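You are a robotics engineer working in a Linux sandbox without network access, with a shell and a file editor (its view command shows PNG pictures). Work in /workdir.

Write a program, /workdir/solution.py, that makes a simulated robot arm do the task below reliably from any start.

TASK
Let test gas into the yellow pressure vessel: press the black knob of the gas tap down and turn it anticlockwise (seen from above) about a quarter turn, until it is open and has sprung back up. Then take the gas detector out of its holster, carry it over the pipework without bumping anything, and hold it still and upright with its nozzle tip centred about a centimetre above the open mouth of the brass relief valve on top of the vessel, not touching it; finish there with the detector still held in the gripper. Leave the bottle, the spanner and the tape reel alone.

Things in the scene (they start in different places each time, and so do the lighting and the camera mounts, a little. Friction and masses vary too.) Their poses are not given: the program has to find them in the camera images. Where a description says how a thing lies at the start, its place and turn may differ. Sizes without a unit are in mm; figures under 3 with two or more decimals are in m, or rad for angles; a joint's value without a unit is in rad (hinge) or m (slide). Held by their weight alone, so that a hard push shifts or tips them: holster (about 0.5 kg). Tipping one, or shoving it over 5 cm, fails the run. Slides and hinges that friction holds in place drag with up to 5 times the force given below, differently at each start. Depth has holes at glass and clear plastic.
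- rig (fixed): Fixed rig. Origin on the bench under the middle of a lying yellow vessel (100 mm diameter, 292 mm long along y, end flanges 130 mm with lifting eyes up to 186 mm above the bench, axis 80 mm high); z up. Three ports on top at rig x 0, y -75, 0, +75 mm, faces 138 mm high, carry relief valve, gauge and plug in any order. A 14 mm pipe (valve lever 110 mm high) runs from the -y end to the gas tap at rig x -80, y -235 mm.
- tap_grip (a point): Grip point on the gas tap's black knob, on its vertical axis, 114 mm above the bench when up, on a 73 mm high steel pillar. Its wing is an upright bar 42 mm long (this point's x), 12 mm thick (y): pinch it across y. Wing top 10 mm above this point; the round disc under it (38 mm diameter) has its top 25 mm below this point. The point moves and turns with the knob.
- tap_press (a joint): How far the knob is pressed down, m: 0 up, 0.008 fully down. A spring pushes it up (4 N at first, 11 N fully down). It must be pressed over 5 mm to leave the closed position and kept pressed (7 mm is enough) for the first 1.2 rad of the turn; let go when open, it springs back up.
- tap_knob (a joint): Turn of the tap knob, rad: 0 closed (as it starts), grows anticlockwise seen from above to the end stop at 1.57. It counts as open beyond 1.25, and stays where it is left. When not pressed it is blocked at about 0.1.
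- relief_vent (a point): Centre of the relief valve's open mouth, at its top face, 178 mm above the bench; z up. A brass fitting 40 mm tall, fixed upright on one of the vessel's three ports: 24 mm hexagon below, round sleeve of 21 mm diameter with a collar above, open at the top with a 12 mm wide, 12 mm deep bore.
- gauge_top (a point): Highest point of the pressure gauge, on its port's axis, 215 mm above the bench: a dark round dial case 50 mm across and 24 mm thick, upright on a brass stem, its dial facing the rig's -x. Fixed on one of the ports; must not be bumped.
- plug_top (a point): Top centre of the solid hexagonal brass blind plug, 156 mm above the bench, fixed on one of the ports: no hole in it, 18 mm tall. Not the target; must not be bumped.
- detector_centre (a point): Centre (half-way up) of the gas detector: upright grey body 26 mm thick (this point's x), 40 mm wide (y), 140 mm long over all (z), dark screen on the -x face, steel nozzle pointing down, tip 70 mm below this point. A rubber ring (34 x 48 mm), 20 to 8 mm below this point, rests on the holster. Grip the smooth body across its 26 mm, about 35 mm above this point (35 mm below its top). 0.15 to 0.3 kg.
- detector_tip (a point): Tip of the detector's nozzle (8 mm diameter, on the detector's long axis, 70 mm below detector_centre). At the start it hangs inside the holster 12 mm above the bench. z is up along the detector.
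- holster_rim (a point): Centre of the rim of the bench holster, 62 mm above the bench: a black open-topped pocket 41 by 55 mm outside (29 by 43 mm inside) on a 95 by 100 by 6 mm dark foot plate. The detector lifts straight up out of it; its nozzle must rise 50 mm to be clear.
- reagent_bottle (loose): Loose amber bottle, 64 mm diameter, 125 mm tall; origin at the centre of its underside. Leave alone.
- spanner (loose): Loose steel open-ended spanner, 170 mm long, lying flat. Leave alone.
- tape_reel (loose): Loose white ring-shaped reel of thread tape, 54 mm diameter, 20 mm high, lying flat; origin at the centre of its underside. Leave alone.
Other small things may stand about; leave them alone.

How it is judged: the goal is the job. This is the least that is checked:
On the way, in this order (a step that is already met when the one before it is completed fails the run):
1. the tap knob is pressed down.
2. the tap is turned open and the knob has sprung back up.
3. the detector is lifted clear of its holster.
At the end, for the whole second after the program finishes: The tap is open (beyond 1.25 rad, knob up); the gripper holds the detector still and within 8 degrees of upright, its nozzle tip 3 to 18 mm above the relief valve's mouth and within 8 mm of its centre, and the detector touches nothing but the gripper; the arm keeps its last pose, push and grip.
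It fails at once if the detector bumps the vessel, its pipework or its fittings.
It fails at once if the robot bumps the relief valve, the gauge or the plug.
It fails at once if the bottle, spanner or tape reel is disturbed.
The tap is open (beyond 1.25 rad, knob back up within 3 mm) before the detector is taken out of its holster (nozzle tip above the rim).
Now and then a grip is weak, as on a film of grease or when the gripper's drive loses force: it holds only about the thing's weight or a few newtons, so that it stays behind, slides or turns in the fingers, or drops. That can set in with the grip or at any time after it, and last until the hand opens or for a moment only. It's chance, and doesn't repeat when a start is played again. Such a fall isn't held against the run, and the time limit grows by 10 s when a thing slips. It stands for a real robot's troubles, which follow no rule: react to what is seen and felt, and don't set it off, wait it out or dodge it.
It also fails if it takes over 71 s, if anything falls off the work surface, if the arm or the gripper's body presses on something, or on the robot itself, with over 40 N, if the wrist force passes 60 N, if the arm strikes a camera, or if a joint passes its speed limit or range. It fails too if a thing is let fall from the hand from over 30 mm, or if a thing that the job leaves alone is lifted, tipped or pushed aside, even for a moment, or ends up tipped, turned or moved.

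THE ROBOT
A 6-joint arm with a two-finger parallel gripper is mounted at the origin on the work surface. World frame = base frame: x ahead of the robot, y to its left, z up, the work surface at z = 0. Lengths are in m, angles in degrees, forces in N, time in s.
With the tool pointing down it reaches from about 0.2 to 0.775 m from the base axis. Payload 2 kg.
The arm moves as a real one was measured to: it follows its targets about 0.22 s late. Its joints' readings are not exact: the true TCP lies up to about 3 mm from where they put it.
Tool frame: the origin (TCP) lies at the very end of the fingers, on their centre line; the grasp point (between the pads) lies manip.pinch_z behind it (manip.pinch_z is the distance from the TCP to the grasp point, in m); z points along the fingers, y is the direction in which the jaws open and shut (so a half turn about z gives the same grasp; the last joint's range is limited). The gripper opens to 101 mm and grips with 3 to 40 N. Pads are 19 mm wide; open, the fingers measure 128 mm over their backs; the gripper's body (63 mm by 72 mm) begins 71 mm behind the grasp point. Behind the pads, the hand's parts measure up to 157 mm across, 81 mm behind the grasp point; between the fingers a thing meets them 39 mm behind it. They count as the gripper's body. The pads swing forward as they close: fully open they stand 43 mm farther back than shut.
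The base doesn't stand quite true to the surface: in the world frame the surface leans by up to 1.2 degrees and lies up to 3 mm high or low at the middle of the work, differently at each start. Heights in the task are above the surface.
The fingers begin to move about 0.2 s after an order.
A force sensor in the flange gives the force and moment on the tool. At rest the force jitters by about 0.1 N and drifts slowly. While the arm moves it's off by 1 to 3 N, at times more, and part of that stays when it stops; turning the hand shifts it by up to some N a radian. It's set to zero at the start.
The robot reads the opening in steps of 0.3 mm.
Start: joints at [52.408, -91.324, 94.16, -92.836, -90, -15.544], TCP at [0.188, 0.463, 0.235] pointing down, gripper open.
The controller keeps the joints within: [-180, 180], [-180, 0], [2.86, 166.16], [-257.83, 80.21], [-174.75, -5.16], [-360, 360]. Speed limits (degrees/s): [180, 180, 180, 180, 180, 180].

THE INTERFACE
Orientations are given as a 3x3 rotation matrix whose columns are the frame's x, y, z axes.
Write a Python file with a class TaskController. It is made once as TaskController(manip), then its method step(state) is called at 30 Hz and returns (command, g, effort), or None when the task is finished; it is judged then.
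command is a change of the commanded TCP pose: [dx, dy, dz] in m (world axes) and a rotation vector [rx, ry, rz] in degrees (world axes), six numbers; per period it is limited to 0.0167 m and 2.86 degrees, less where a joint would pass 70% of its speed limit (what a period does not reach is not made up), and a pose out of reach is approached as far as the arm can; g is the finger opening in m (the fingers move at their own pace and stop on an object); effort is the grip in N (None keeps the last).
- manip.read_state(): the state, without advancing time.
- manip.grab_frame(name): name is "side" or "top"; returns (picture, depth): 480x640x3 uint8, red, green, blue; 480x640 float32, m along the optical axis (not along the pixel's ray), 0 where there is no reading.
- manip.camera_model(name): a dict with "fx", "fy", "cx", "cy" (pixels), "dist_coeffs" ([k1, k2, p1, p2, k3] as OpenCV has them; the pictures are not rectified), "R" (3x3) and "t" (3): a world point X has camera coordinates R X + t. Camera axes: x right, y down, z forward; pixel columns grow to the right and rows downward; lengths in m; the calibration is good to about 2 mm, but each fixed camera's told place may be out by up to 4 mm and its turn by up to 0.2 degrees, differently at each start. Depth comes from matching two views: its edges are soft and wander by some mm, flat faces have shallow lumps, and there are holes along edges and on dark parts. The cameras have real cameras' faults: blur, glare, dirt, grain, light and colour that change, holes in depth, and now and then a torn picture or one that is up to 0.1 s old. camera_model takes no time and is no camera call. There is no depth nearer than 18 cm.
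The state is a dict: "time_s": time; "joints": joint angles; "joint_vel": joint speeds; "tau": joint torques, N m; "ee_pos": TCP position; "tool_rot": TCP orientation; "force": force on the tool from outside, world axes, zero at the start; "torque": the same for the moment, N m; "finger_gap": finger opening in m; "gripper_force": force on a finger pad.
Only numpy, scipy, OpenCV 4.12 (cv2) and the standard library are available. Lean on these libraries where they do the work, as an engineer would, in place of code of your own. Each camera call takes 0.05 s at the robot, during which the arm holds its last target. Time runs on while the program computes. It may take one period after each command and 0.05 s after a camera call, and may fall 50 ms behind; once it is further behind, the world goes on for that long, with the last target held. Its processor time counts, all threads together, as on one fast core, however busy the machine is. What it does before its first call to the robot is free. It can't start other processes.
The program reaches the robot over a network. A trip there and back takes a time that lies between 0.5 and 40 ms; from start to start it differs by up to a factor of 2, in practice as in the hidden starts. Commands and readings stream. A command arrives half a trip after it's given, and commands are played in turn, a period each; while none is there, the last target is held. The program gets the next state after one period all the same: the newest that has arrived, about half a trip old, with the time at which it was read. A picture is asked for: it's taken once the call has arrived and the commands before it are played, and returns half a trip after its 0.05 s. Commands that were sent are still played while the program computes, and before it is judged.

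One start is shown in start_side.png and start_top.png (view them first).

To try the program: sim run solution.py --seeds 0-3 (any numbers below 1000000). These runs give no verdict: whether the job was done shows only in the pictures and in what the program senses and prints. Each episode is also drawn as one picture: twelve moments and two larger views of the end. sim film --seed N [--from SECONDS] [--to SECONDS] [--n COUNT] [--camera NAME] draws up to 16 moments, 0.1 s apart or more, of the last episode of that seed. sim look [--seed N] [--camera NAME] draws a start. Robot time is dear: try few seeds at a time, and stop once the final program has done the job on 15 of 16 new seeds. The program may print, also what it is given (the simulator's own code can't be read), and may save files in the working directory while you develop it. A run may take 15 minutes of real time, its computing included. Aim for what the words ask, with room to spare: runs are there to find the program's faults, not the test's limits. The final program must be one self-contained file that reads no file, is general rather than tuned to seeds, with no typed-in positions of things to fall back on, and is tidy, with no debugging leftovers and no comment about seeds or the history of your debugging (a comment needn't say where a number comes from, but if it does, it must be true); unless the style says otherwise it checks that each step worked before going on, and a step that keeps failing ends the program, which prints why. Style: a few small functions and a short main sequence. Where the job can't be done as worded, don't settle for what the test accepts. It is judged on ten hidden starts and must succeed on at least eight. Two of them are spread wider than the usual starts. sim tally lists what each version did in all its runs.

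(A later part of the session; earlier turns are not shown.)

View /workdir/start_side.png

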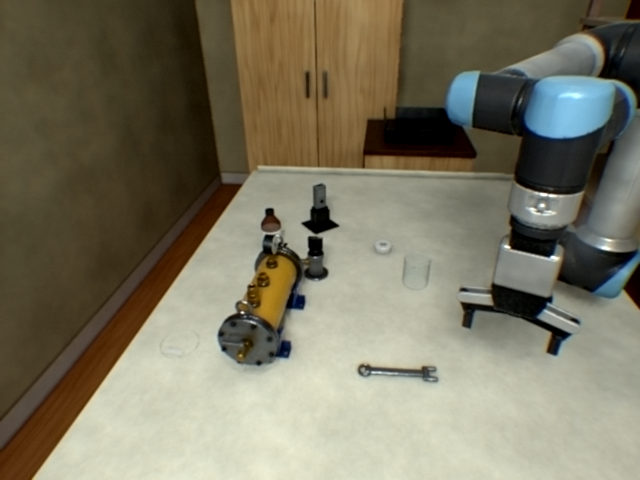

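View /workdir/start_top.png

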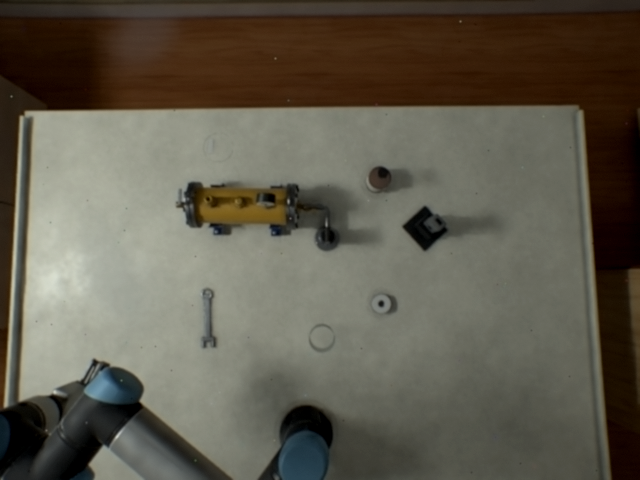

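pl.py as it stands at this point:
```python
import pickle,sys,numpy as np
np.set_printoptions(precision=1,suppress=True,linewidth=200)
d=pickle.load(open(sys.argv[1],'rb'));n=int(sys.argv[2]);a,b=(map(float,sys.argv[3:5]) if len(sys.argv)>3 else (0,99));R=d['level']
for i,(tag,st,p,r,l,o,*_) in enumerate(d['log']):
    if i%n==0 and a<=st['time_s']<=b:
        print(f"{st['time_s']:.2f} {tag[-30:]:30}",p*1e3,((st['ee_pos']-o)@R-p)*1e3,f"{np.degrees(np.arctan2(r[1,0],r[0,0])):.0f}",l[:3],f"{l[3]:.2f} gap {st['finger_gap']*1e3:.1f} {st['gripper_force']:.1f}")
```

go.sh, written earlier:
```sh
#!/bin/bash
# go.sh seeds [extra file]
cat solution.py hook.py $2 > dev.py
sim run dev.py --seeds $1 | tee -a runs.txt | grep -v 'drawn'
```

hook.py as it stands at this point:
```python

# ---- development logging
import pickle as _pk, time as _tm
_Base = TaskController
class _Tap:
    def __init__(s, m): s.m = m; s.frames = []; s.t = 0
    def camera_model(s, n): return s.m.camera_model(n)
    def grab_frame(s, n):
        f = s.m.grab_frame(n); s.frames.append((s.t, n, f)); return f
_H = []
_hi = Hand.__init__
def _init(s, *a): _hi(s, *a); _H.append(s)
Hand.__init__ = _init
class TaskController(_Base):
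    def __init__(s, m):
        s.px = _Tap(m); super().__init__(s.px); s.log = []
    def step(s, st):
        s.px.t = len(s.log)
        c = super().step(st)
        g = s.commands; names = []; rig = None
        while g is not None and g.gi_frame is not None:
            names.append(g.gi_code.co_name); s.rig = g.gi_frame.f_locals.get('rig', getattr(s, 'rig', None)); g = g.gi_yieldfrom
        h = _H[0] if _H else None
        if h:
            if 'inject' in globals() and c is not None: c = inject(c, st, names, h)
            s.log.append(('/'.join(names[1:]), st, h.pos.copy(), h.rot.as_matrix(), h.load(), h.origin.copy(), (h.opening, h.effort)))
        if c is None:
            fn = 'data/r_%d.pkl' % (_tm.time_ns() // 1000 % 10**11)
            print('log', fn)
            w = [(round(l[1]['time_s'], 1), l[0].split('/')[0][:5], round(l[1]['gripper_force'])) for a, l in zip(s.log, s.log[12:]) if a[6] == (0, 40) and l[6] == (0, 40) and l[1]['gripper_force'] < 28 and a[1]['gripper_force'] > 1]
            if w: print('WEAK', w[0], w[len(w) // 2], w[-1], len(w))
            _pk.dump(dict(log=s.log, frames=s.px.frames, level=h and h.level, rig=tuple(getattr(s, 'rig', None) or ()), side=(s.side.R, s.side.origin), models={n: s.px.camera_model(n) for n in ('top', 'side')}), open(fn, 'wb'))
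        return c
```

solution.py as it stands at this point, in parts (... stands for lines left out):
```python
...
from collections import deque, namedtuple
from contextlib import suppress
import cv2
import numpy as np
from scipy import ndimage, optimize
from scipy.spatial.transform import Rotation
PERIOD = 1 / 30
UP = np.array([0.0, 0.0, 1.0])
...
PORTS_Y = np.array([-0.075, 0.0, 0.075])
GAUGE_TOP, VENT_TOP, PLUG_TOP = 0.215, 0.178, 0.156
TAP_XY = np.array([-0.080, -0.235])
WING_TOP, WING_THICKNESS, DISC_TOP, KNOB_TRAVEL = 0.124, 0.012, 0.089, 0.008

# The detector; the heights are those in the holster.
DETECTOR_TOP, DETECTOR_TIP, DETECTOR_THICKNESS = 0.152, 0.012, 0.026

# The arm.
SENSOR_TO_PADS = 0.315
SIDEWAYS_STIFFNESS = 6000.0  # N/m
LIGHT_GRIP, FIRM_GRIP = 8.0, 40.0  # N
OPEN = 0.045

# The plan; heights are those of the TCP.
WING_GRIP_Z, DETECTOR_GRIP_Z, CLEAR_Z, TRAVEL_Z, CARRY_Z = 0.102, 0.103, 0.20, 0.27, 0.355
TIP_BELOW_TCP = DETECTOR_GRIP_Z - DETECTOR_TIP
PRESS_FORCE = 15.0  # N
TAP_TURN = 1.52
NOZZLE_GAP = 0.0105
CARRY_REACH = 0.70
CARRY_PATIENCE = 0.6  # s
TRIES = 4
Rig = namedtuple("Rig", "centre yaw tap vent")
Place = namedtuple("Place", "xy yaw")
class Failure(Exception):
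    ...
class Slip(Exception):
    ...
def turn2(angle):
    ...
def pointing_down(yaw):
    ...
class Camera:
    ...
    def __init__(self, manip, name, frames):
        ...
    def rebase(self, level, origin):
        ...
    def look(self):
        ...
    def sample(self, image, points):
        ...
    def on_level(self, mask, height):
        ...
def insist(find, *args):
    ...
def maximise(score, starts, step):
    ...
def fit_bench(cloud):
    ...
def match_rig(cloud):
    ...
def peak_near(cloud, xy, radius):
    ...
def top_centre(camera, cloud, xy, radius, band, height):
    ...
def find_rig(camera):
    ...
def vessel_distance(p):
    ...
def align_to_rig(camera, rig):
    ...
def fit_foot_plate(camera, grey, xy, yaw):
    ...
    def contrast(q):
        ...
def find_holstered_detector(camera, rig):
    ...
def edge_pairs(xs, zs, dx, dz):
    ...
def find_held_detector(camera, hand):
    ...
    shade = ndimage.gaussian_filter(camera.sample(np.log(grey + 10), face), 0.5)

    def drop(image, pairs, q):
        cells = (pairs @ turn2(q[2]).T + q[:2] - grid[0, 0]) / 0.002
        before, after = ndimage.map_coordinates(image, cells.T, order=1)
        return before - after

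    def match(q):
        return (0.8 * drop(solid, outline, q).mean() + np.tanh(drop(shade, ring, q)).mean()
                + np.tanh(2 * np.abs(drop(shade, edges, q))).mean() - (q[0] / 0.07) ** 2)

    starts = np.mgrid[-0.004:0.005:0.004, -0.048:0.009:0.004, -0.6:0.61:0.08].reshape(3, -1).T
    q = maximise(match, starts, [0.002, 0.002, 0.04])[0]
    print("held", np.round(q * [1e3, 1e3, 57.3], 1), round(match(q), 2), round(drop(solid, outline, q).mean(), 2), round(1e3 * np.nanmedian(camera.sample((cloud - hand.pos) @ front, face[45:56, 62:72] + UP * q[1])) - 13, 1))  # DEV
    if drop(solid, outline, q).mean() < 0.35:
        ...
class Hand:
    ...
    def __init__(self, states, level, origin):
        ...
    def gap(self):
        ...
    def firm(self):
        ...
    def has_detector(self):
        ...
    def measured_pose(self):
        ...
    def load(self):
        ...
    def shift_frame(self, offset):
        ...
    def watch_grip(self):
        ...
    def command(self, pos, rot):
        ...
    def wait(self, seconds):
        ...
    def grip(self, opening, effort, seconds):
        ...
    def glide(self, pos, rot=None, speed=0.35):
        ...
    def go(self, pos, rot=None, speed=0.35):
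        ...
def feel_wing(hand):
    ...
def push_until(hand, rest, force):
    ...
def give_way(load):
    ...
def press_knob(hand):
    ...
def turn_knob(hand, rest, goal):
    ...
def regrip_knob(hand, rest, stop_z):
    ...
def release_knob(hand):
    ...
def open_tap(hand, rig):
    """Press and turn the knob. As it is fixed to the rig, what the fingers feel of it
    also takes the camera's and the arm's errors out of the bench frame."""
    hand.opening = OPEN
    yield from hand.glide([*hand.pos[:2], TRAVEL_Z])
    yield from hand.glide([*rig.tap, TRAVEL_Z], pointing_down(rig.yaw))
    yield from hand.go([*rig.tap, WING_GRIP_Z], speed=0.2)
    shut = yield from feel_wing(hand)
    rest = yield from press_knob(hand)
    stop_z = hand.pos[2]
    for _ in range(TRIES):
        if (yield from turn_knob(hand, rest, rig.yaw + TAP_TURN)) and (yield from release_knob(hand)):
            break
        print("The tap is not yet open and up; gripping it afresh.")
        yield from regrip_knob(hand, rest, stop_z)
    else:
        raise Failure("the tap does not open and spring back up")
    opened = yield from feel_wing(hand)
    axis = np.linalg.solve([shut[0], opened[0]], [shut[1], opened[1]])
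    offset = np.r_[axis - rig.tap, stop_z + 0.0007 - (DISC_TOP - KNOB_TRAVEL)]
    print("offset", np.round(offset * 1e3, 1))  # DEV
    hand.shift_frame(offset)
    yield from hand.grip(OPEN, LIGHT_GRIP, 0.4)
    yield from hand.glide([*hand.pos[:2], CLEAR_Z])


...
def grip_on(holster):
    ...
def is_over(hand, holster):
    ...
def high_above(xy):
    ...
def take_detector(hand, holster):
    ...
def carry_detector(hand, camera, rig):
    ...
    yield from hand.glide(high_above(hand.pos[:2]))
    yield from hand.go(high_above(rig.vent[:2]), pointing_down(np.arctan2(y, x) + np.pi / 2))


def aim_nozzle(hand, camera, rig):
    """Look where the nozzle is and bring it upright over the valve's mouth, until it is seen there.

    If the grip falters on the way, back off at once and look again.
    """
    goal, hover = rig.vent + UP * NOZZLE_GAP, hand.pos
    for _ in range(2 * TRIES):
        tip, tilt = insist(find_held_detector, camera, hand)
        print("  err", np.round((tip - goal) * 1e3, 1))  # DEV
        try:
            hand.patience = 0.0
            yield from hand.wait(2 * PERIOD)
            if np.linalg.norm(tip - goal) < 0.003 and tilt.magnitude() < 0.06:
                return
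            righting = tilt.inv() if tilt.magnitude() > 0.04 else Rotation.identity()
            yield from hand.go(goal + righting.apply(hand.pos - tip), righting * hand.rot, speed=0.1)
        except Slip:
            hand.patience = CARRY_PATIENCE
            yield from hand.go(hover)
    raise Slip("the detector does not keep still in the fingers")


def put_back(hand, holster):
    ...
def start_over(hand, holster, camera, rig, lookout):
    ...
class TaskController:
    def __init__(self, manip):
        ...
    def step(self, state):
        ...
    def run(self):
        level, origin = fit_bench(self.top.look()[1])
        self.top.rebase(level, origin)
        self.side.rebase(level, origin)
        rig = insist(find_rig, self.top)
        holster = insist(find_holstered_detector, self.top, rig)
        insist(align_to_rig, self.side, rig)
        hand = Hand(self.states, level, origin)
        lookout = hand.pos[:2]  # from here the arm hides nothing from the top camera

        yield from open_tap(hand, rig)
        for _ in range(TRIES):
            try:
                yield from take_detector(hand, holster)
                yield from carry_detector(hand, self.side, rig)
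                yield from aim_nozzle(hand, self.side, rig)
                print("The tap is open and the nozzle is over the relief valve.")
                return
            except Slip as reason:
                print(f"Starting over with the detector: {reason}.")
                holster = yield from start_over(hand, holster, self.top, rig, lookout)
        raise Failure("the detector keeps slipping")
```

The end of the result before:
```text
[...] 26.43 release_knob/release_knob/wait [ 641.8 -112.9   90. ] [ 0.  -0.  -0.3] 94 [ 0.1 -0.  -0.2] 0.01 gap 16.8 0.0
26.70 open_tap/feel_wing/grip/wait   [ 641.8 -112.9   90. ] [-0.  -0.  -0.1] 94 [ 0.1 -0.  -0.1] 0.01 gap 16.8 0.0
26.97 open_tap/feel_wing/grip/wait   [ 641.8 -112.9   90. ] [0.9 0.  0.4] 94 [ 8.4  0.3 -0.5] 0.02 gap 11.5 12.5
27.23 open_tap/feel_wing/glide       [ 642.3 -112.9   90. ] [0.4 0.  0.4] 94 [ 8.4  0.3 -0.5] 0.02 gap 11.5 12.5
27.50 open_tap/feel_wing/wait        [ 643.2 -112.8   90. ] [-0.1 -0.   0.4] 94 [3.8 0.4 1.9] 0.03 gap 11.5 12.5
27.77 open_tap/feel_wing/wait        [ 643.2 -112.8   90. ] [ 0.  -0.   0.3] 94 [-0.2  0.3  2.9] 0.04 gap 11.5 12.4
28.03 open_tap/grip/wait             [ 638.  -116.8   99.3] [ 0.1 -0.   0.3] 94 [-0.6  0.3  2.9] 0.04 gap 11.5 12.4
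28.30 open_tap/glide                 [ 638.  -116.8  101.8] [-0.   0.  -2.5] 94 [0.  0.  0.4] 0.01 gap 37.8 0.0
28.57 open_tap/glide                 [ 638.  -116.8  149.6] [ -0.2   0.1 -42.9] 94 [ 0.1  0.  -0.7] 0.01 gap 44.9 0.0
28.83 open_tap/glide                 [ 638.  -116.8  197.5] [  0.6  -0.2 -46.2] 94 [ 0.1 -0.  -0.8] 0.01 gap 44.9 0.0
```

```bash
cd /workdir; sed -i '/# DEV$/d' solution.py; python3 - <<'E'
s=open('solution.py').read()
def rep(a,b):
    global s
    assert s.count(a)==1,a;s=s.replace(a,b)
rep('''tilt.magnitude() < 0.06:
                return
''','''tilt.magnitude() < 0.06:
                return tip - rig.vent, tilt.magnitude()
''')
rep('''look again.
    """''','''look again.
    Returns the tip's place relative to the mouth and the detector's tilt, as last seen.
    """''')
rep('''                yield from aim_nozzle(hand, self.side, rig)
                print("The tap is open and the nozzle is over the relief valve.")
''','''                tip, tilt = yield from aim_nozzle(hand, self.side, rig)
                print(f"The tap is open. The nozzle is seen {1000 * tip[2]:.1f} mm above the relief valve, "
                      f"{1000 * np.hypot(*tip[:2]):.1f} mm off centre and {np.degrees(tilt):.1f} degrees from upright.")
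''')
rep('''    offset = np.r_[axis - rig.tap, stop_z + 0.0007 - (DISC_TOP - KNOB_TRAVEL)]
    hand.shift_frame(offset)
''','''    hand.shift_frame(np.r_[axis - rig.tap, stop_z + PRESS_FLEX - (DISC_TOP - KNOB_TRAVEL)])
''')
rep('LIGHT_GRIP, FIRM_GRIP =','PRESS_FLEX = 0.0007  # how far the fingertips stay short of their target while pressing\nLIGHT_GRIP, FIRM_GRIP =')
rep('''    def match(q):
''','''    def match(q):
        """Score of a pose in the hand: shift across, shift up, turn."""
''')
open('solution.py','w').write(s)
E
cat solution.py; awk 'length>120' solution.py
```

```text
"""Open the gas tap, then hold the gas detector's nozzle over the relief valve.

All poses are in the bench frame: the robot's frame levelled to the bench as the top
camera sees it, and shifted to agree with what the fingers feel at the tap.
Lengths are in m and angles in rad. Steps that move the arm are generators of commands.
"""
from collections import deque, namedtuple
from contextlib import suppress

import cv2
import numpy as np
from scipy import ndimage, optimize
from scipy.spatial.transform import Rotation

PERIOD = 1 / 30
UP = np.array([0.0, 0.0, 1.0])

# The rig, in its own frame.
PORTS_Y = np.array([-0.075, 0.0, 0.075])
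GAUGE_TOP, VENT_TOP, PLUG_TOP = 0.215, 0.178, 0.156
TAP_XY = np.array([-0.080, -0.235])
WING_TOP, WING_THICKNESS, DISC_TOP, KNOB_TRAVEL = 0.124, 0.012, 0.089, 0.008

# The detector; the heights are those in the holster.
DETECTOR_TOP, DETECTOR_TIP, DETECTOR_THICKNESS = 0.152, 0.012, 0.026

# The arm.
SENSOR_TO_PADS = 0.315
SIDEWAYS_STIFFNESS = 6000.0  # N/m
PRESS_FLEX = 0.0007  # how far the fingertips stay short of their target while pressing
LIGHT_GRIP, FIRM_GRIP = 8.0, 40.0  # N
OPEN = 0.045

# The plan; heights are those of the TCP.
WING_GRIP_Z, DETECTOR_GRIP_Z, CLEAR_Z, TRAVEL_Z, CARRY_Z = 0.102, 0.103, 0.20, 0.27, 0.355
TIP_BELOW_TCP = DETECTOR_GRIP_Z - DETECTOR_TIP
PRESS_FORCE = 15.0  # N
TAP_TURN = 1.52
NOZZLE_GAP = 0.0105
CARRY_REACH = 0.70
CARRY_PATIENCE = 0.6  # s
TRIES = 4

Rig = namedtuple("Rig", "centre yaw tap vent")
Place = namedtuple("Place", "xy yaw")


class Failure(Exception):
    """The job cannot go on."""


class Slip(Exception):
    """The detector is no longer held properly."""


def turn2(angle):
    return np.array([[np.cos(angle), -np.sin(angle)], [np.sin(angle), np.cos(angle)]])


def pointing_down(yaw):
    """Tool orientation with the fingers down and the tool's x axis at the given yaw."""
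    return Rotation.from_euler("xz", [np.pi, yaw])


# ---------------------------------------------------------------- seeing

class Camera:
    """A fixed depth camera."""

    def __init__(self, manip, name, frames):
        self.manip, self.name, self.frames = manip, name, frames
        model = manip.camera_model(name)
        self.K = np.array([[model["fx"], 0, model["cx"]], [0, model["fy"], model["cy"]], [0, 0, 1]])
        self.dist = np.asarray(model["dist_coeffs"], float)
        self.R = np.asarray(model["R"], float)
        self.origin = -self.R.T @ model["t"]
        pixels = np.mgrid[:480, :640][::-1].reshape(2, -1).T.astype(np.float32)
        flat = cv2.undistortPoints(pixels[:, None], self.K, self.dist).reshape(480, 640, 2)
        self.rays = np.dstack([flat, np.ones((480, 640))]) @ self.R

    def rebase(self, level, origin):
        """Work in the frame with the given axes and origin from now on."""
        self.R, self.origin, self.rays = self.R @ level, (self.origin - origin) @ level, self.rays @ level

    def look(self):
        """Grey picture and point cloud (NaN in holes): medians over the readings of a few frames."""
        pictures, depths = zip(*(self.manip.grab_frame(self.name) for _ in range(self.frames)))
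        grey = np.median([cv2.cvtColor(p, cv2.COLOR_RGB2GRAY) for p in pictures], axis=0)
        depths = np.sort(depths, axis=0)
        middle = ((depths == 0).sum(axis=0) + self.frames - 1) // 2
        depth = np.take_along_axis(depths, middle[None], axis=0)[0]
        return grey, self.origin + self.rays * np.where(depth > 0, depth, np.nan)[..., None]

    def sample(self, image, points):
        """The image's values where the points appear in it."""
        local = ((points - self.origin) @ self.R.T).reshape(-1, 3)
        u, v = cv2.projectPoints(local, np.zeros(3), np.zeros(3), self.K, self.dist)[0][:, 0].T
        return ndimage.map_coordinates(image, [v, u], order=1).reshape(points.shape[:-1])

    def on_level(self, mask, height):
        """Where the masked pixels' rays meet a level plane."""
        rays = self.rays[mask]
        return self.origin[:2] + rays[:, :2] * (height - self.origin[2]) / rays[:, 2:]


def insist(find, *args):
    """Call a function that takes its own pictures, again if it fails on them."""
    for _ in range(TRIES - 1):
        with suppress(Failure, Slip):
            return find(*args)
    return find(*args)


def maximise(score, starts, step):
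    """Polish the best of the starts; returns the parameters and their score."""
    start = max(starts, key=score)
    simplex = start + np.eye(len(start) + 1, len(start)) * step
    fit = optimize.minimize(lambda q: -score(q), start, method="Nelder-Mead",
                            options=dict(initial_simplex=simplex, xatol=2e-4, fatol=1e-3))
    return fit.x, -fit.fun


def fit_bench(cloud):
    """Axes and origin of a frame that lies on the bench."""
    p = cloud[::4, ::4].reshape(-1, 3)
    p = p[(np.abs(p[:, 2]) < 0.03) & (np.hypot(p[:, 0], p[:, 1]) < 0.85) & (p[:, 0] > 0.15)]
    basis = np.c_[p[:, :2], np.ones(len(p))]
    keep = np.ones(len(p), bool)
    for tolerance in (0.012, 0.006, 0.004, 0.004):
        plane = np.linalg.lstsq(basis[keep], p[keep, 2], rcond=None)[0]
        keep = np.abs(basis @ plane - p[:, 2]) < tolerance
    return Rotation.from_rotvec([plane[1], -plane[0], 0]).as_matrix(), plane[2] * UP


def match_rig(cloud):
    """Rough centre and yaw of the rig, from its outline in plan."""
    cell, corner, half = 0.006, np.array([-0.1, -1.0]), 52
    p = cloud[(cloud[..., 2] > 0.07) & (cloud[..., 2] < 0.23)]
    counts = np.histogram2d(*((p[:, :2] - corner) / cell).T, bins=(np.arange(215), np.arange(335)))[0]
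    plan = (counts > 0).astype(np.float32)
    grid = np.mgrid[-half:half + 1, -half:half + 1].transpose(1, 2, 0) * cell
    matches = []
    for yaw in np.radians(np.arange(-180, 180, 4)):
        local = grid @ turn2(yaw)
        x, y = np.abs(local).transpose(2, 0, 1)
        shape = np.where((x < 0.05) & (y < 0.15), 1.0, -1.0 * ((x < 0.1) & (y < 0.2)))
        shape[np.linalg.norm(local - TAP_XY, axis=2) < 0.02] = 3.0
        _, score, _, place = cv2.minMaxLoc(cv2.matchTemplate(plan, shape.astype(np.float32), cv2.TM_CCORR))
        matches.append((score / shape[shape > 0].sum(), place[::-1], yaw))
    score, place, yaw = max(matches)
    if score < 0.5:
        raise Failure("the rig is not in view")
    return corner + (np.array(place) + half + 0.5) * cell, yaw


def peak_near(cloud, xy, radius):
    """Mask of the points near xy in plan, and the height of the highest of them."""
    around = np.hypot(cloud[..., 0] - xy[0], cloud[..., 1] - xy[1]) < radius
    if around.sum() < 20:
        raise Failure("a part of the rig gives no depth")
    return around, np.sort(cloud[around][:, 2])[-10:].mean()


def top_centre(camera, cloud, xy, radius, band, height):
    """Centre in plan of the topmost band of the thing near xy; the band lies at about `height`."""
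    around, peak = peak_near(cloud, xy, radius)
    weights = np.clip(2 * (cloud[around][:, 2] - peak + band) / band, 0, 1)
    return np.average(camera.on_level(around, height), axis=0, weights=weights)


def find_rig(camera):
    """Tell the fittings apart by height, and fit the rig to their tops and the tap's."""
    cloud = camera.look()[1]
    centre, yaw = match_rig(cloud)
    tops = [(0.022, 0.013, PLUG_TOP - 0.004), (0.022, 0.022, VENT_TOP - 0.008),
            (0.040, 0.045, GAUGE_TOP - 0.018), (0.032, 0.022, WING_TOP - 0.006)]
    for _ in range(3):
        heights = [peak_near(cloud, centre + turn2(yaw) @ [0, y], 0.02)[1] for y in PORTS_Y]
        model = np.vstack([np.c_[np.zeros(3), PORTS_Y[np.argsort(heights)]], TAP_XY])
        seen = [top_centre(camera, cloud, centre + turn2(yaw) @ xy, *top) for xy, top in zip(model, tops)]
        fit = optimize.least_squares(lambda q: (q[:2] + model @ turn2(q[2]).T - seen).ravel(), [*centre, yaw])
        centre, yaw = fit.x[:2], fit.x[2]
    if np.abs(fit.fun).max() > 0.006 or np.abs(np.sort(heights) - [PLUG_TOP, VENT_TOP, GAUGE_TOP]).max() > 0.016:
        raise Failure("the fittings and the tap do not match the rig's description")
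    return Rig(centre, yaw, centre + turn2(yaw) @ TAP_XY, np.r_[centre + turn2(yaw) @ model[1], VENT_TOP])


def vessel_distance(p):
    """Signed distance of points in the rig's frame from the vessel's shell and flanges."""
    radial, along = np.hypot(p[:, 0], p[:, 2] - 0.08), np.abs(p[:, 1])
    shell = np.maximum(radial - 0.05, along - 0.146)
    flanges = np.maximum(radial - 0.065, np.abs(along - 0.135) - 0.011)
    return np.minimum(shell, flanges)


def align_to_rig(camera, rig):
    """Correct the camera's told place so that it sees the vessel where the rig was found."""
    cloud = camera.look()[1]
    ranges = np.nan_to_num(np.linalg.norm(cloud - camera.origin, axis=2))
    smooth = np.abs(ranges - cv2.blur(ranges, (5, 5))) < 0.002
    axes = Rotation.from_euler("z", rig.yaw).as_matrix()
    p = (cloud[smooth] - [*rig.centre, 0]) @ axes
    p = p[(np.abs(vessel_distance(p)) < 0.02) & (p[:, 2] > 0.05)]
    if len(p) < 300:
        raise Failure(f"the {camera.name} camera does not see the vessel")
    shift = np.zeros(3)
    for scale in (0.004, 0.0015):
        shift = optimize.least_squares(lambda s: vessel_distance(p + s), shift,
                                       loss="cauchy", f_scale=scale, x_scale=0.001).x
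    camera.origin = camera.origin + axes @ shift


def fit_foot_plate(camera, grey, xy, yaw):
    """Place of the holster's dark foot plate near a guess, and the contrast along its edges."""
    edge = np.c_[np.ones(15), np.linspace(-0.85, 0.85, 15)]
    square = np.concatenate([edge @ turn2(k * np.pi / 2) for k in range(4)])
    outwards = 0.003 * np.trunc(square * 1.001)
    outlines = square * [0.0475, 0.05] + [outwards, -outwards]
    shade = ndimage.gaussian_filter(np.sqrt(grey / np.median(grey)), 0.7)

    def contrast(q):
        outside, inside = camera.sample(shade, np.dstack([q[:2] + outlines @ turn2(q[2]).T, np.full((2, 60), 0.005)]))
        return np.mean(outside - inside)

    starts = [np.array([xy[0] + dx, xy[1] + dy, yaw + turn]) for turn in np.arange(-0.6, 0.61, 0.06)
              for dx in (-0.004, 0, 0.004) for dy in (-0.004, 0, 0.004)]
    q, score = maximise(contrast, starts, [0.002, 0.002, 0.03])
    return score, Place(q[:2], q[2])


def find_holstered_detector(camera, rig):
    """A small top at the detector's height that stands on a dark plate; its yaw is that of its x axis."""
    grey, cloud = camera.look()
    local = np.abs((cloud[..., :2] - rig.centre) @ turn2(rig.yaw))
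    on_rig = (local[..., 0] < 0.075) & (local[..., 1] < 0.19)
    labels = ndimage.label((cloud[..., 2] > DETECTOR_TOP - 0.016) & ~on_rig)[0]
    sizes = np.bincount(labels.ravel())
    found = []
    for label in np.flatnonzero((sizes > 40) & (sizes < 400)):
        mask = labels == label
        if abs(np.median(cloud[mask][:, 2]) - DETECTOR_TOP) < 0.012:
            top = camera.on_level(mask, DETECTOR_TOP - 0.008)
            x, y = np.linalg.eigh(np.cov(top.T))[1][:, 0]
            found.append(fit_foot_plate(camera, grey, top.mean(axis=0), np.arctan(y / x)))
    score, place = max(found, key=lambda f: f[0], default=(0, None))
    if score < 0.05:
        raise Failure("no detector stands in the holster")
    return place


def edge_pairs(xs, zs, dx, dz):
    """Points just before and just after edges of the held detector's front face, mirrored
    left and right. Given as (across, up from the nozzle tip), returned relative to the TCP."""
    on_edge = np.array([(side * x, z - TIP_BELOW_TCP) for side in (-1, 1) for x in xs for z in zs])
    half_step = np.c_[np.sign(on_edge[:, 0]) * dx, np.full(len(on_edge), dz)]
    return np.stack([on_edge - half_step, on_edge + half_step], axis=1)


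def find_held_detector(camera, hand):
    """Nozzle tip and tilt of the detector between jaws that close along the line of sight.

    The flat pads let it slide and turn only in their own plane. In that plane, match its
    outline in depth, its dark rubber ring and its edges in the picture.
    """
    outline = np.concatenate([edge_pairs([0.0185], np.linspace(0.072, 0.11, 6), 0.004, 0),
                              edge_pairs([0.022], [0.052, 0.06], 0.004, 0),
                              edge_pairs([0.013, 0.016], [0.039], 0, -0.004),
                              edge_pairs([0.005], [0.016, 0.022, 0.028], 0.004, 0)])
    ring = np.concatenate([edge_pairs(np.linspace(0.003, 0.016, 4), [0.061], 0, -0.003),
                           edge_pairs(np.linspace(0.003, 0.016, 4), [0.049], 0, 0.003)])
    edges = np.concatenate([edge_pairs([0.02], np.linspace(0.072, 0.11, 8), 0.002, 0),
                            edge_pairs([0.024], np.linspace(0.051, 0.063, 4), 0.002, 0),
                            edge_pairs([0.004], np.linspace(0.012, 0.022, 3), 0.002, 0)])

    grey, cloud = camera.look()
    jaws = hand.rot.as_matrix()[:, 1]
    front = jaws * np.sign(jaws @ (camera.origin - hand.pos))
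    axes = np.array([np.cross(UP, front), UP])
    grid = np.mgrid[-100:101:2, -160:41:2].transpose(1, 2, 0) / 1000
    face = hand.pos + front * DETECTOR_THICKNESS / 2 + grid @ axes
    solid = ndimage.gaussian_filter(camera.sample(1.0 * (np.abs((cloud - hand.pos) @ front) < 0.04), face), 1.5)
    shade = ndimage.gaussian_filter(camera.sample(np.log(grey + 10), face), 0.5)

    def drop(image, pairs, q):
        cells = (pairs @ turn2(q[2]).T + q[:2] - grid[0, 0]) / 0.002
        before, after = ndimage.map_coordinates(image, cells.T, order=1)
        return before - after

    def match(q):
        """Score of a pose in the hand: shift across, shift up, turn."""
        return (0.8 * drop(solid, outline, q).mean() + np.tanh(drop(shade, ring, q)).mean()
                + np.tanh(2 * np.abs(drop(shade, edges, q))).mean() - (q[0] / 0.07) ** 2)

    starts = np.mgrid[-0.004:0.005:0.004, -0.048:0.009:0.004, -0.6:0.61:0.08].reshape(3, -1).T
    q = maximise(match, starts, [0.002, 0.002, 0.04])[0]
    if drop(solid, outline, q).mean() < 0.35:
        raise Slip("the detector is not seen upright in the hand")
    return hand.pos + (q[:2] + turn2(q[2]) @ [0, -TIP_BELOW_TCP]) @ axes, Rotation.from_rotvec(q[2] * front)


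# ---------------------------------------------------------------- moving

class Hand:
    """The commanded tool pose and the latest readings, in the bench frame."""

    def __init__(self, states, level, origin):
        self.states, self.level, self.origin = states, level, origin
        self.opening, self.effort = self.gap, LIGHT_GRIP
        self.patience, self.weak_for = None, 0.0  # the grip is watched once patience is set
        self.pos, self.rot = self.measured_pose()

    @property
    def gap(self):
        return self.states[-1]["finger_gap"]

    @property
    def firm(self):
        return self.states[-1]["gripper_force"] > 0.8 * FIRM_GRIP

    @property
    def has_detector(self):
        return abs(self.gap - DETECTOR_THICKNESS) < 0.005

    def measured_pose(self):
        state = self.states[-1]
        return (state["ee_pos"] - self.origin) @ self.level, Rotation.from_matrix(self.level.T @ state["tool_rot"])

    def load(self):
        """Force on the pads (x, y, z) and twist about z. The sideways part is taken from
        the moment, which turning the hand disturbs far less than it does the force."""
        force, moment = np.mean([[s["force"], s["torque"]] for s in self.states], axis=0) @ self.level
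        return np.array([-moment[1] / SENSOR_TO_PADS, moment[0] / SENSOR_TO_PADS, force[2], moment[2]])

    def shift_frame(self, offset):
        self.origin, self.pos = self.origin + self.level @ offset, self.pos - offset

    def watch_grip(self):
        """Raise Slip if the detector is gone, or the grip has been weak for over `patience` seconds."""
        self.weak_for = 0.0 if self.firm else self.weak_for + PERIOD
        if not self.has_detector:
            raise Slip("the detector is not between the fingers")
        if self.weak_for > self.patience:
            raise Slip("the grip has gone weak")

    def command(self, pos, rot):
        if self.patience is not None:
            self.watch_grip()
        change = [self.level @ (pos - self.pos), self.level @ (rot * self.rot.inv()).as_rotvec(degrees=True)]
        self.pos, self.rot = pos, rot
        return np.concatenate(change), self.opening, self.effort

    def wait(self, seconds):
        for _ in range(round(seconds / PERIOD)):
            yield self.command(self.pos, self.rot)

    def grip(self, opening, effort, seconds):
        self.opening, self.effort = opening, effort
        yield from self.wait(seconds)

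    def glide(self, pos, rot=None, speed=0.35):
        """Move the target along a straight line, starting and stopping smoothly."""
        start, start_rot = self.pos, self.rot
        travel = np.asarray(pos) - start
        turn = np.zeros(3) if rot is None else (rot * start_rot.inv()).as_rotvec()
        distance = np.linalg.norm(travel)
        seconds = max(0.2, 2 * np.sqrt(distance), np.pi / 2 * max(distance / speed, np.linalg.norm(turn) / 1.35))
        for phase in np.linspace(0, np.pi, int(seconds / PERIOD) + 2)[1:]:
            share = (1 - np.cos(phase)) / 2
            yield self.command(start + share * travel, Rotation.from_rotvec(share * turn) * start_rot)

    def go(self, pos, rot=None, speed=0.35):
        """Move through free space and make sure of having arrived."""
        rot = self.rot if rot is None else rot
        for _ in range(TRIES):
            yield from self.glide(pos, rot, speed)
            yield from self.wait(0.6)
            at, at_rot = self.measured_pose()
            if np.linalg.norm(at - pos) < 0.0015 and (at_rot * rot.inv()).magnitude() < 0.015:
                return
            yield from self.wait(0.3)
            self.pos, self.rot = self.measured_pose()
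        raise Failure(f"the arm does not get to {np.round(pos, 3)}")


# ---------------------------------------------------------------- the tap

def feel_wing(hand):
    """Pinch the wing lightly and give way until it lies midway between the jaws.

    Returns the jaws' direction in plan and the wing's place along it.
    """
    rest, jaws = hand.load(), hand.rot.as_matrix()[:2, 1]
    yield from hand.grip(0.0, LIGHT_GRIP, 0.55 + 8 * (hand.gap - WING_THICKNESS))
    for _ in range(2 * TRIES):
        push, slack = (hand.load() - rest)[:2] @ jaws, max(hand.gap - WING_THICKNESS, 0)
        error = push / SIDEWAYS_STIFFNESS + np.tanh(push / 3) * slack / 2
        if abs(error) < 0.0006:
            if abs(hand.gap - WING_THICKNESS) > 0.004:
                raise Failure("the tap's wing is not between the fingers")
            return jaws, hand.pos[:2] @ jaws + error
        yield from hand.glide(hand.pos + np.r_[jaws * error, 0])
        yield from hand.wait(0.45)
    raise Failure("the fingers do not centre on the tap's wing")


def push_until(hand, rest, force):
    """Go down, ever more slowly as the knob's spring resists, until it pushes back with the force."""
    while (push := (hand.load() - rest)[2]) < force:
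        if hand.pos[2] < DISC_TOP - KNOB_TRAVEL - 0.02:
            raise Failure("the tap's knob is not felt under the fingers")
        yield hand.command(hand.pos - UP * np.interp(push, [2, 8], [0.014, 0.003]) * PERIOD, hand.rot)


def give_way(load):
    """Step of the target that relieves the sideways load and keeps up the pressing force."""
    return np.clip((load[:3] - UP * PRESS_FORCE) * [0.0003, 0.0003, 0.00012], -0.008, 0.008) * PERIOD


def press_knob(hand):
    """Set the fingertips on the knob's disc, pinch the wing and push the knob to its stop.

    Returns the load that was read before touching it.
    """
    yield from hand.grip(WING_THICKNESS + 0.004, LIGHT_GRIP, 0.5)
    rest = hand.load()
    yield from push_until(hand, rest, 2.5)
    yield from hand.grip(0.0, FIRM_GRIP, 0.4)
    yield from push_until(hand, rest, PRESS_FORCE - 1)
    for _ in range(20):
        yield hand.command(hand.pos + give_way(hand.load() - rest), hand.rot)
    return rest


def turn_knob(hand, rest, goal):
    """Turn the pressed knob to the goal yaw; returns False if it jams or prises the jaws apart."""
    bottom = hand.pos[2]
    start = goal + (hand.rot * pointing_down(goal).inv()).as_rotvec()[2]
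    for yaw in np.r_[np.arange(start, goal, 0.55 * PERIOD), np.full(14, goal)]:
        load = hand.load() - rest
        if hand.gap > WING_THICKNESS + 0.002 or abs(load[3]) > 1.2:
            return False
        yield hand.command(np.minimum(hand.pos + give_way(load), [np.inf, np.inf, bottom]), pointing_down(yaw))
    return True


def regrip_knob(hand, rest, stop_z):
    """Open the jaws over the disc, turn back a little, and pinch and press the knob afresh."""
    hand.opening = 0.028
    yield from hand.glide([*hand.pos[:2], stop_z], Rotation.from_rotvec(-0.12 * UP) * hand.rot, speed=0.03)
    yield from hand.wait(0.5)
    yield from hand.grip(0.0, FIRM_GRIP, 0.7)
    yield from push_until(hand, rest, PRESS_FORCE - 1)


def release_knob(hand):
    """Let the knob up; returns whether its spring kept it against the fingertips nearly to the top."""
    bottom = hand.pos
    yield from hand.grip(WING_THICKNESS + 0.005, LIGHT_GRIP, 0.3)
    yield from hand.glide(bottom + UP * (KNOB_TRAVEL - 0.002))
    yield from hand.wait(0.6)
    touching = hand.load()[2]
    yield from hand.glide(bottom + UP * (KNOB_TRAVEL + 0.012))
    yield from hand.wait(0.6)
    return touching - hand.load()[2] > 2.0


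def open_tap(hand, rig):
    """Press and turn the knob. As it is fixed to the rig, what the fingers feel of it
    also takes the camera's and the arm's errors out of the bench frame."""
    hand.opening = OPEN
    yield from hand.glide([*hand.pos[:2], TRAVEL_Z])
    yield from hand.glide([*rig.tap, TRAVEL_Z], pointing_down(rig.yaw))
    yield from hand.go([*rig.tap, WING_GRIP_Z], speed=0.2)
    shut = yield from feel_wing(hand)
    rest = yield from press_knob(hand)
    stop_z = hand.pos[2]
    for _ in range(TRIES):
        if (yield from turn_knob(hand, rest, rig.yaw + TAP_TURN)) and (yield from release_knob(hand)):
            break
        print("The tap is not yet open and up; gripping it afresh.")
        yield from regrip_knob(hand, rest, stop_z)
    else:
        raise Failure("the tap does not open and spring back up")
    opened = yield from feel_wing(hand)
    axis = np.linalg.solve([shut[0], opened[0]], [shut[1], opened[1]])
    hand.shift_frame(np.r_[axis - rig.tap, stop_z + PRESS_FLEX - (DISC_TOP - KNOB_TRAVEL)])
    yield from hand.grip(OPEN, LIGHT_GRIP, 0.4)
    yield from hand.glide([*hand.pos[:2], CLEAR_Z])


# ---------------------------------------------------------------- the detector

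def grip_on(holster):
    """Tool orientation whose jaws close across the holstered detector's thickness."""
    return pointing_down(holster.yaw + np.pi / 2)


def is_over(hand, holster):
    return np.linalg.norm(hand.pos[:2] - holster.xy) < 0.002


def high_above(xy):
    """The point at carrying height over xy, drawn in if that is beyond easy reach."""
    return np.r_[xy * min(1, CARRY_REACH / np.linalg.norm(xy)), CARRY_Z]


def take_detector(hand, holster):
    """Grip the detector across its thickness and lift it straight out."""
    if not is_over(hand, holster):
        yield from hand.glide([*holster.xy, max(hand.pos[2], CLEAR_Z)], grip_on(holster))
        yield from hand.wait(0.2)
    yield from hand.go([*holster.xy, DETECTOR_GRIP_Z], grip_on(holster), speed=0.2)
    yield from hand.grip(0.0, FIRM_GRIP, 0.7)
    hand.patience, hand.weak_for = 0.05, 0.0
    yield from hand.glide([*holster.xy, CLEAR_Z], speed=0.15)


def carry_detector(hand, camera, rig):
    """Carry the detector to above the valve, high enough to clear the gauge even if it slides,
    and turn its broad face to the camera."""
    x, y = camera.origin[:2] - rig.vent[:2]
    hand.patience = CARRY_PATIENCE
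    yield from hand.glide(high_above(hand.pos[:2]))
    yield from hand.go(high_above(rig.vent[:2]), pointing_down(np.arctan2(y, x) + np.pi / 2))


def aim_nozzle(hand, camera, rig):
    """Look where the nozzle is and bring it upright over the valve's mouth, until it is seen there.

    If the grip falters on the way, back off at once and look again.
    Returns the tip's place relative to the mouth and the detector's tilt, as last seen.
    """
    goal, hover = rig.vent + UP * NOZZLE_GAP, hand.pos
    for _ in range(2 * TRIES):
        tip, tilt = insist(find_held_detector, camera, hand)
        try:
            hand.patience = 0.0
            yield from hand.wait(2 * PERIOD)
            if np.linalg.norm(tip - goal) < 0.003 and tilt.magnitude() < 0.06:
                return tip - rig.vent, tilt.magnitude()
            righting = tilt.inv() if tilt.magnitude() > 0.04 else Rotation.identity()
            yield from hand.go(goal + righting.apply(hand.pos - tip), righting * hand.rot, speed=0.1)
        except Slip:
            hand.patience = CARRY_PATIENCE
            yield from hand.go(hover)
    raise Slip("the detector does not keep still in the fingers")


def put_back(hand, holster):
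    """Lower the detector into its holster, circling a little so that it finds the pocket.

    The grip is kept light, so that the fingers slide down it once it meets the holster.
    """
    if not is_over(hand, holster):
        yield from hand.glide(high_above(hand.pos[:2]))
        yield from hand.glide(high_above(holster.xy), grip_on(holster))
        yield from hand.glide([*holster.xy, CLEAR_Z + 0.03])
    yield from hand.glide([*holster.xy, min(hand.pos[2], DETECTOR_GRIP_Z + 0.065)], grip_on(holster))
    heights = np.arange(hand.pos[2], DETECTOR_GRIP_Z + 0.010, -0.03 * PERIOD)
    for i, z in enumerate(np.r_[heights, np.repeat(heights[-1:], 20)]):
        if hand.firm:
            hand.effort = LIGHT_GRIP
        yield hand.command(np.r_[holster.xy + turn2(0.3 * i) @ [0.004, 0], z], hand.rot)
    yield from hand.glide([*holster.xy, hand.pos[2]])


def start_over(hand, holster, camera, rig, lookout):
    """After a slip: put the detector back if it is still held, let go, and find it again."""
    hand.patience = None
    never_left = is_over(hand, holster) and hand.pos[2] < DETECTOR_GRIP_Z + 0.02
    if never_left:
        yield from hand.glide([*holster.xy, DETECTOR_GRIP_Z + 0.001])
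    elif hand.has_detector:
        yield from put_back(hand, holster)
    yield from hand.grip(OPEN, LIGHT_GRIP, 0.6)
    if never_left:
        return holster
    yield from hand.glide([*hand.pos[:2], max(hand.pos[2], TRAVEL_Z)])
    yield from hand.glide([*lookout, TRAVEL_Z], speed=0.45)
    yield from hand.wait(0.3)
    return insist(find_holstered_detector, camera, rig)


class TaskController:
    def __init__(self, manip):
        self.top, self.side = Camera(manip, "top", frames=5), Camera(manip, "side", frames=3)
        self.states = deque(maxlen=3)
        self.commands = self.run()

    def step(self, state):
        self.states.append(state)
        try:
            return next(self.commands, None)
        except Failure as reason:
            print(f"Stopped: {reason}.")
            return None

    def run(self):
        level, origin = fit_bench(self.top.look()[1])
        self.top.rebase(level, origin)
        self.side.rebase(level, origin)
        rig = insist(find_rig, self.top)
        holster = insist(find_holstered_detector, self.top, rig)
        insist(align_to_rig, self.side, rig)
        hand = Hand(self.states, level, origin)
        lookout = hand.pos[:2]  # from here the arm hides nothing from the top camera

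        yield from open_tap(hand, rig)
        for _ in range(TRIES):
            try:
                yield from take_detector(hand, holster)
                yield from carry_detector(hand, self.side, rig)
                tip, tilt = yield from aim_nozzle(hand, self.side, rig)
                print(f"The tap is open. The nozzle is seen {1000 * tip[2]:.1f} mm above the relief valve, "
                      f"{1000 * np.hypot(*tip[:2]):.1f} mm off centre and {np.degrees(tilt):.1f} degrees from upright.")
                return
            except Slip as reason:
                print(f"Starting over with the detector: {reason}.")
                holster = yield from start_over(hand, holster, self.top, rig, lookout)
        raise Failure("the detector keeps slipping")
```

```bash
cd /workdir; python3 - <<'E'
s=open('solution.py').read()
def rep(a,b):
    global s
    assert s.count(a)==1,a;s=s.replace(a,b)
rep('hand.glide([*hand.pos[:2], CLEAR_Z])','hand.glide([*hand.pos[:2], TRAVEL_Z])')
rep('max(hand.pos[2], CLEAR_Z)','TRAVEL_Z')
rep('''def aim_nozzle(''','''def sight_nozzle(hand, camera):
    """The nozzle's tip and the detector's tilt; if it has moved in the fingers, make sure it has stopped."""
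    tip, tilt = insist(find_held_detector, camera, hand)
    if np.linalg.norm(tip - hand.pos - hand.rot.apply(UP * TIP_BELOW_TCP)) > 0.005:
        yield from hand.wait(0.4)
        earlier, (tip, tilt) = tip, insist(find_held_detector, camera, hand)
        if np.linalg.norm(tip - earlier) > 0.003:
            raise Slip("it is sliding through the fingers")
    return tip, tilt


def aim_nozzle(''')
rep('''        tip, tilt = insist(find_held_detector, camera, hand)
        try''','''        tip, tilt = yield from sight_nozzle(hand, camera)
        try''')
rep('0.55 + 8 * (hand.gap - WING_THICKNESS))','0.55 + (hand.gap - WING_THICKNESS) / FINGER_SPEED)')
rep('OPEN = 0.045\n','FINGER_SPEED = 0.125  # m/s\nOPEN = 0.045  # finger opening on approach\n')
rep('CARRY_PATIENCE = 0.6  # s','CARRY_PATIENCE = 0.6  # s of weak grip after which the detector is put back')
open('solution.py','w').write(s)
E
cat > i_x.py <<'E'
_S = dict(n=0)
def inject(c, st, names, h):
    if 'carry_detector' in names or _S['n']: _S['n'] += 1
    n = _S['n']
    if 45 <= n < 47: return c[0], 0.0263, 3.0
    if 47 <= n < 47 + LEN: return c[0], c[1], 3.0
    return c
E
(echo LEN=0; cat i_x.py) > i_a.py; (echo LEN=40; cat i_x.py) > i_b.py; ./go.sh 25 i_a.py; ./go.sh 26 i_b.py; python3 pl.py $(ls -t data/r_* | head -1) 3 0 99 | grep -A6 'put_back  ' | tail -28
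```

```text
seed 25: ran (33.54 s, 0.79 s of it while the program computed)
  peaks (forces smoothed over 0.04 s; joint_speed as a share of its limit): {'wrist_N': 25.79, 'joint_speed': 0.34}
  printed:
    The tap is open. The nozzle is seen 10.4 mm above the relief valve, 0.2 mm off centre and 0.6 degrees from upright.
    log data/r_20189571232.pkl
    WEAK (26.8, 'carry', 0) (27.0, 'carry', 1) (27.1, 'carry', 20) 5
1 run
seed 26: stopped at 71.00 s: out of time (71.0 s, 0.53 s of it while the program computed)
  peaks (forces smoothed over 0.04 s; joint_speed as a share of its limit): {'wrist_N': 25.83, 'joint_speed': 0.48}
  printed:
    Starting over with the detector: the grip has gone weak.
    Starting over with the detector: it is sliding through the fingers.
1 run
```

```bash
cd /workdir; sim film --seed 26 --from 29 --to 58 --n 16; sed -i "s/        if c is None:/        if c is None or (st['time_s'] > 69 and not hasattr(s, 'dumped') and not setattr(s, 'dumped', 1)):/" hook.py; cat >> hook.py <<'E'
_fh = find_held_detector
def find_held_detector(c, h):
    tip, tilt = _fh(c, h)
    print('  held', np.round(1e3 * (tip - h.pos + UP * TIP_BELOW_TCP), 1), round(np.degrees(tilt.magnitude()), 1))
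    return tip, tilt
E
```

```text
picture: /workdir/pics/part_0_26.png
```

View /workdir/pics/part_0_26.png

```bash
cd /workdir; ./go.sh 26 i_b.py; python3 pl.py $(ls -t data/r_* | head -1) 3 30 36.5
```

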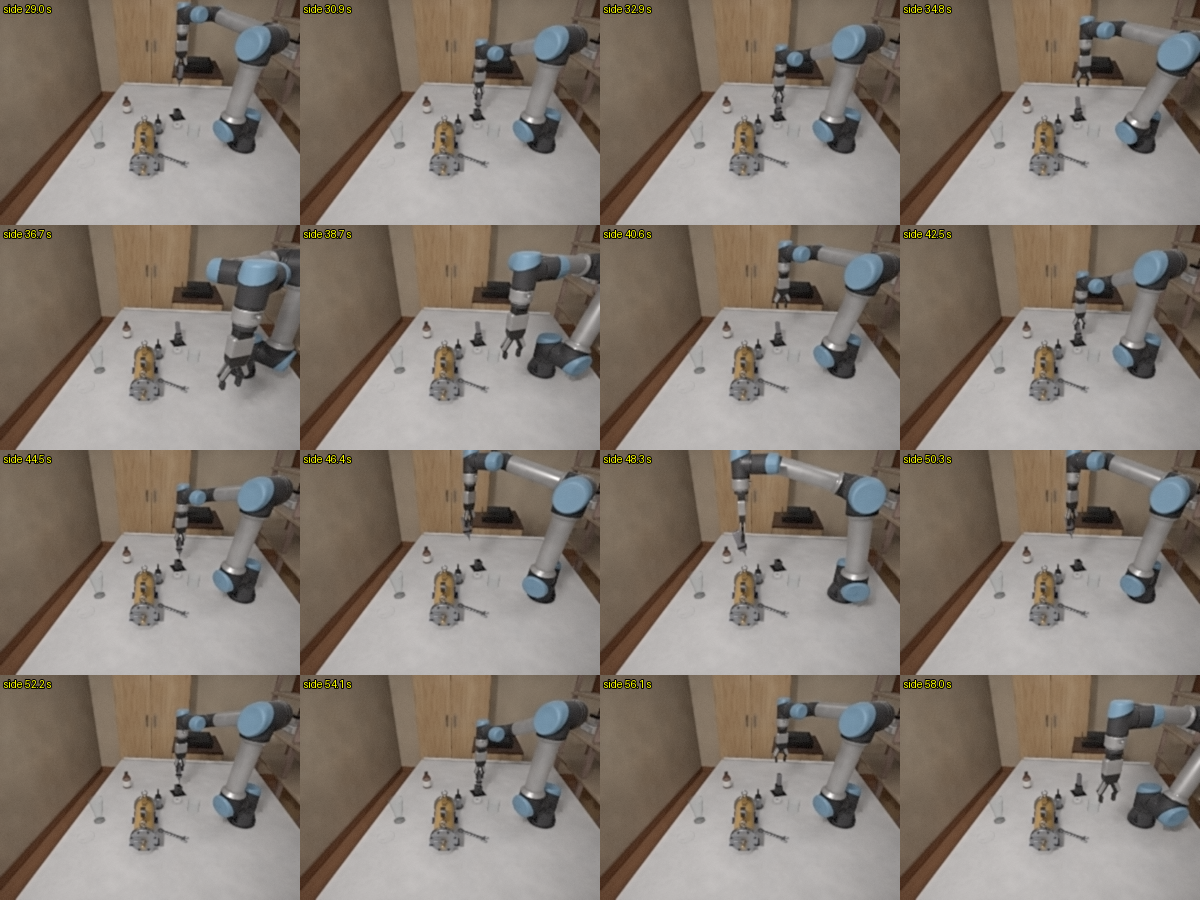

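```text
seed 26: stopped at 52.13 s: the program stopped with an error, or used up its computing time (52.13 s, 0.92 s of it while the program computed)
  peaks (forces smoothed over 0.04 s; joint_speed as a share of its limit): {'wrist_N': 24.83, 'joint_speed': 0.48}
  printed:
    Traceback (most recent call last):
      File "/workdir/dev.py", line 664, in step
        _pk.dump(dict(log=s.log, frames=s.px.frames, level=h and h.level, rig=tuple(getattr(s, 'rig', None) or ()), side=(s.side.R, s.side.origin), models={n: s.px.camera_model(n) for n in ('top', 'side')}), open(fn, 'wb'))
        ~~~~~~~~^^^^^^^^^^^^^^^^^^^^^^^^^^^^^^^^^^^^^^^^^^^^^^^^^^^^^^^^^^^^^^^^^^^^^^^^^^^^^^^^^^^^^^^^^^^^^^^^^^^^^^^^^^^^^^^^^^^^^^^^^^^^^^^^^^^^^^^^^^^^^^^^^^^^^^^^^^^^^^^^^^^^^^^^^^^^^^^^^^^^^^^^^^^^^^^^^^^^^^^^^^^^^^^
    OSError: [Errno 27] File too large
    Starting over with the detector: the grip has gone weak.
      held [-43.   -9.   11.5] 19.0
      held [-43.   -9.   11.5] 19.1
      held [-13.7  -2.9   1. ] 0.0
      held [-13.7  -2.9   1. ] 0.0
    The tap is open. The nozzle is seen 10.0 mm above the relief valve, 1.5 mm off centre and 0.0 degrees from upright.
    log data/r_20581370308.pkl
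    WEAK (26.3, 'carry', 2) (27.0, 'start', 5) (27.7, 'start', 5) 42
1 run
Traceback (most recent call last):
  File "/workdir/pl.py", line 3, in <module>
    d=pickle.load(open(sys.argv[1],'rb'));n=int(sys.argv[2]);a,b=(map(float,sys.argv[3:5]) if len(sys.argv)>3 else (0,99));R=d['level']
_pickle.UnpicklingError: pickle data was truncated
```

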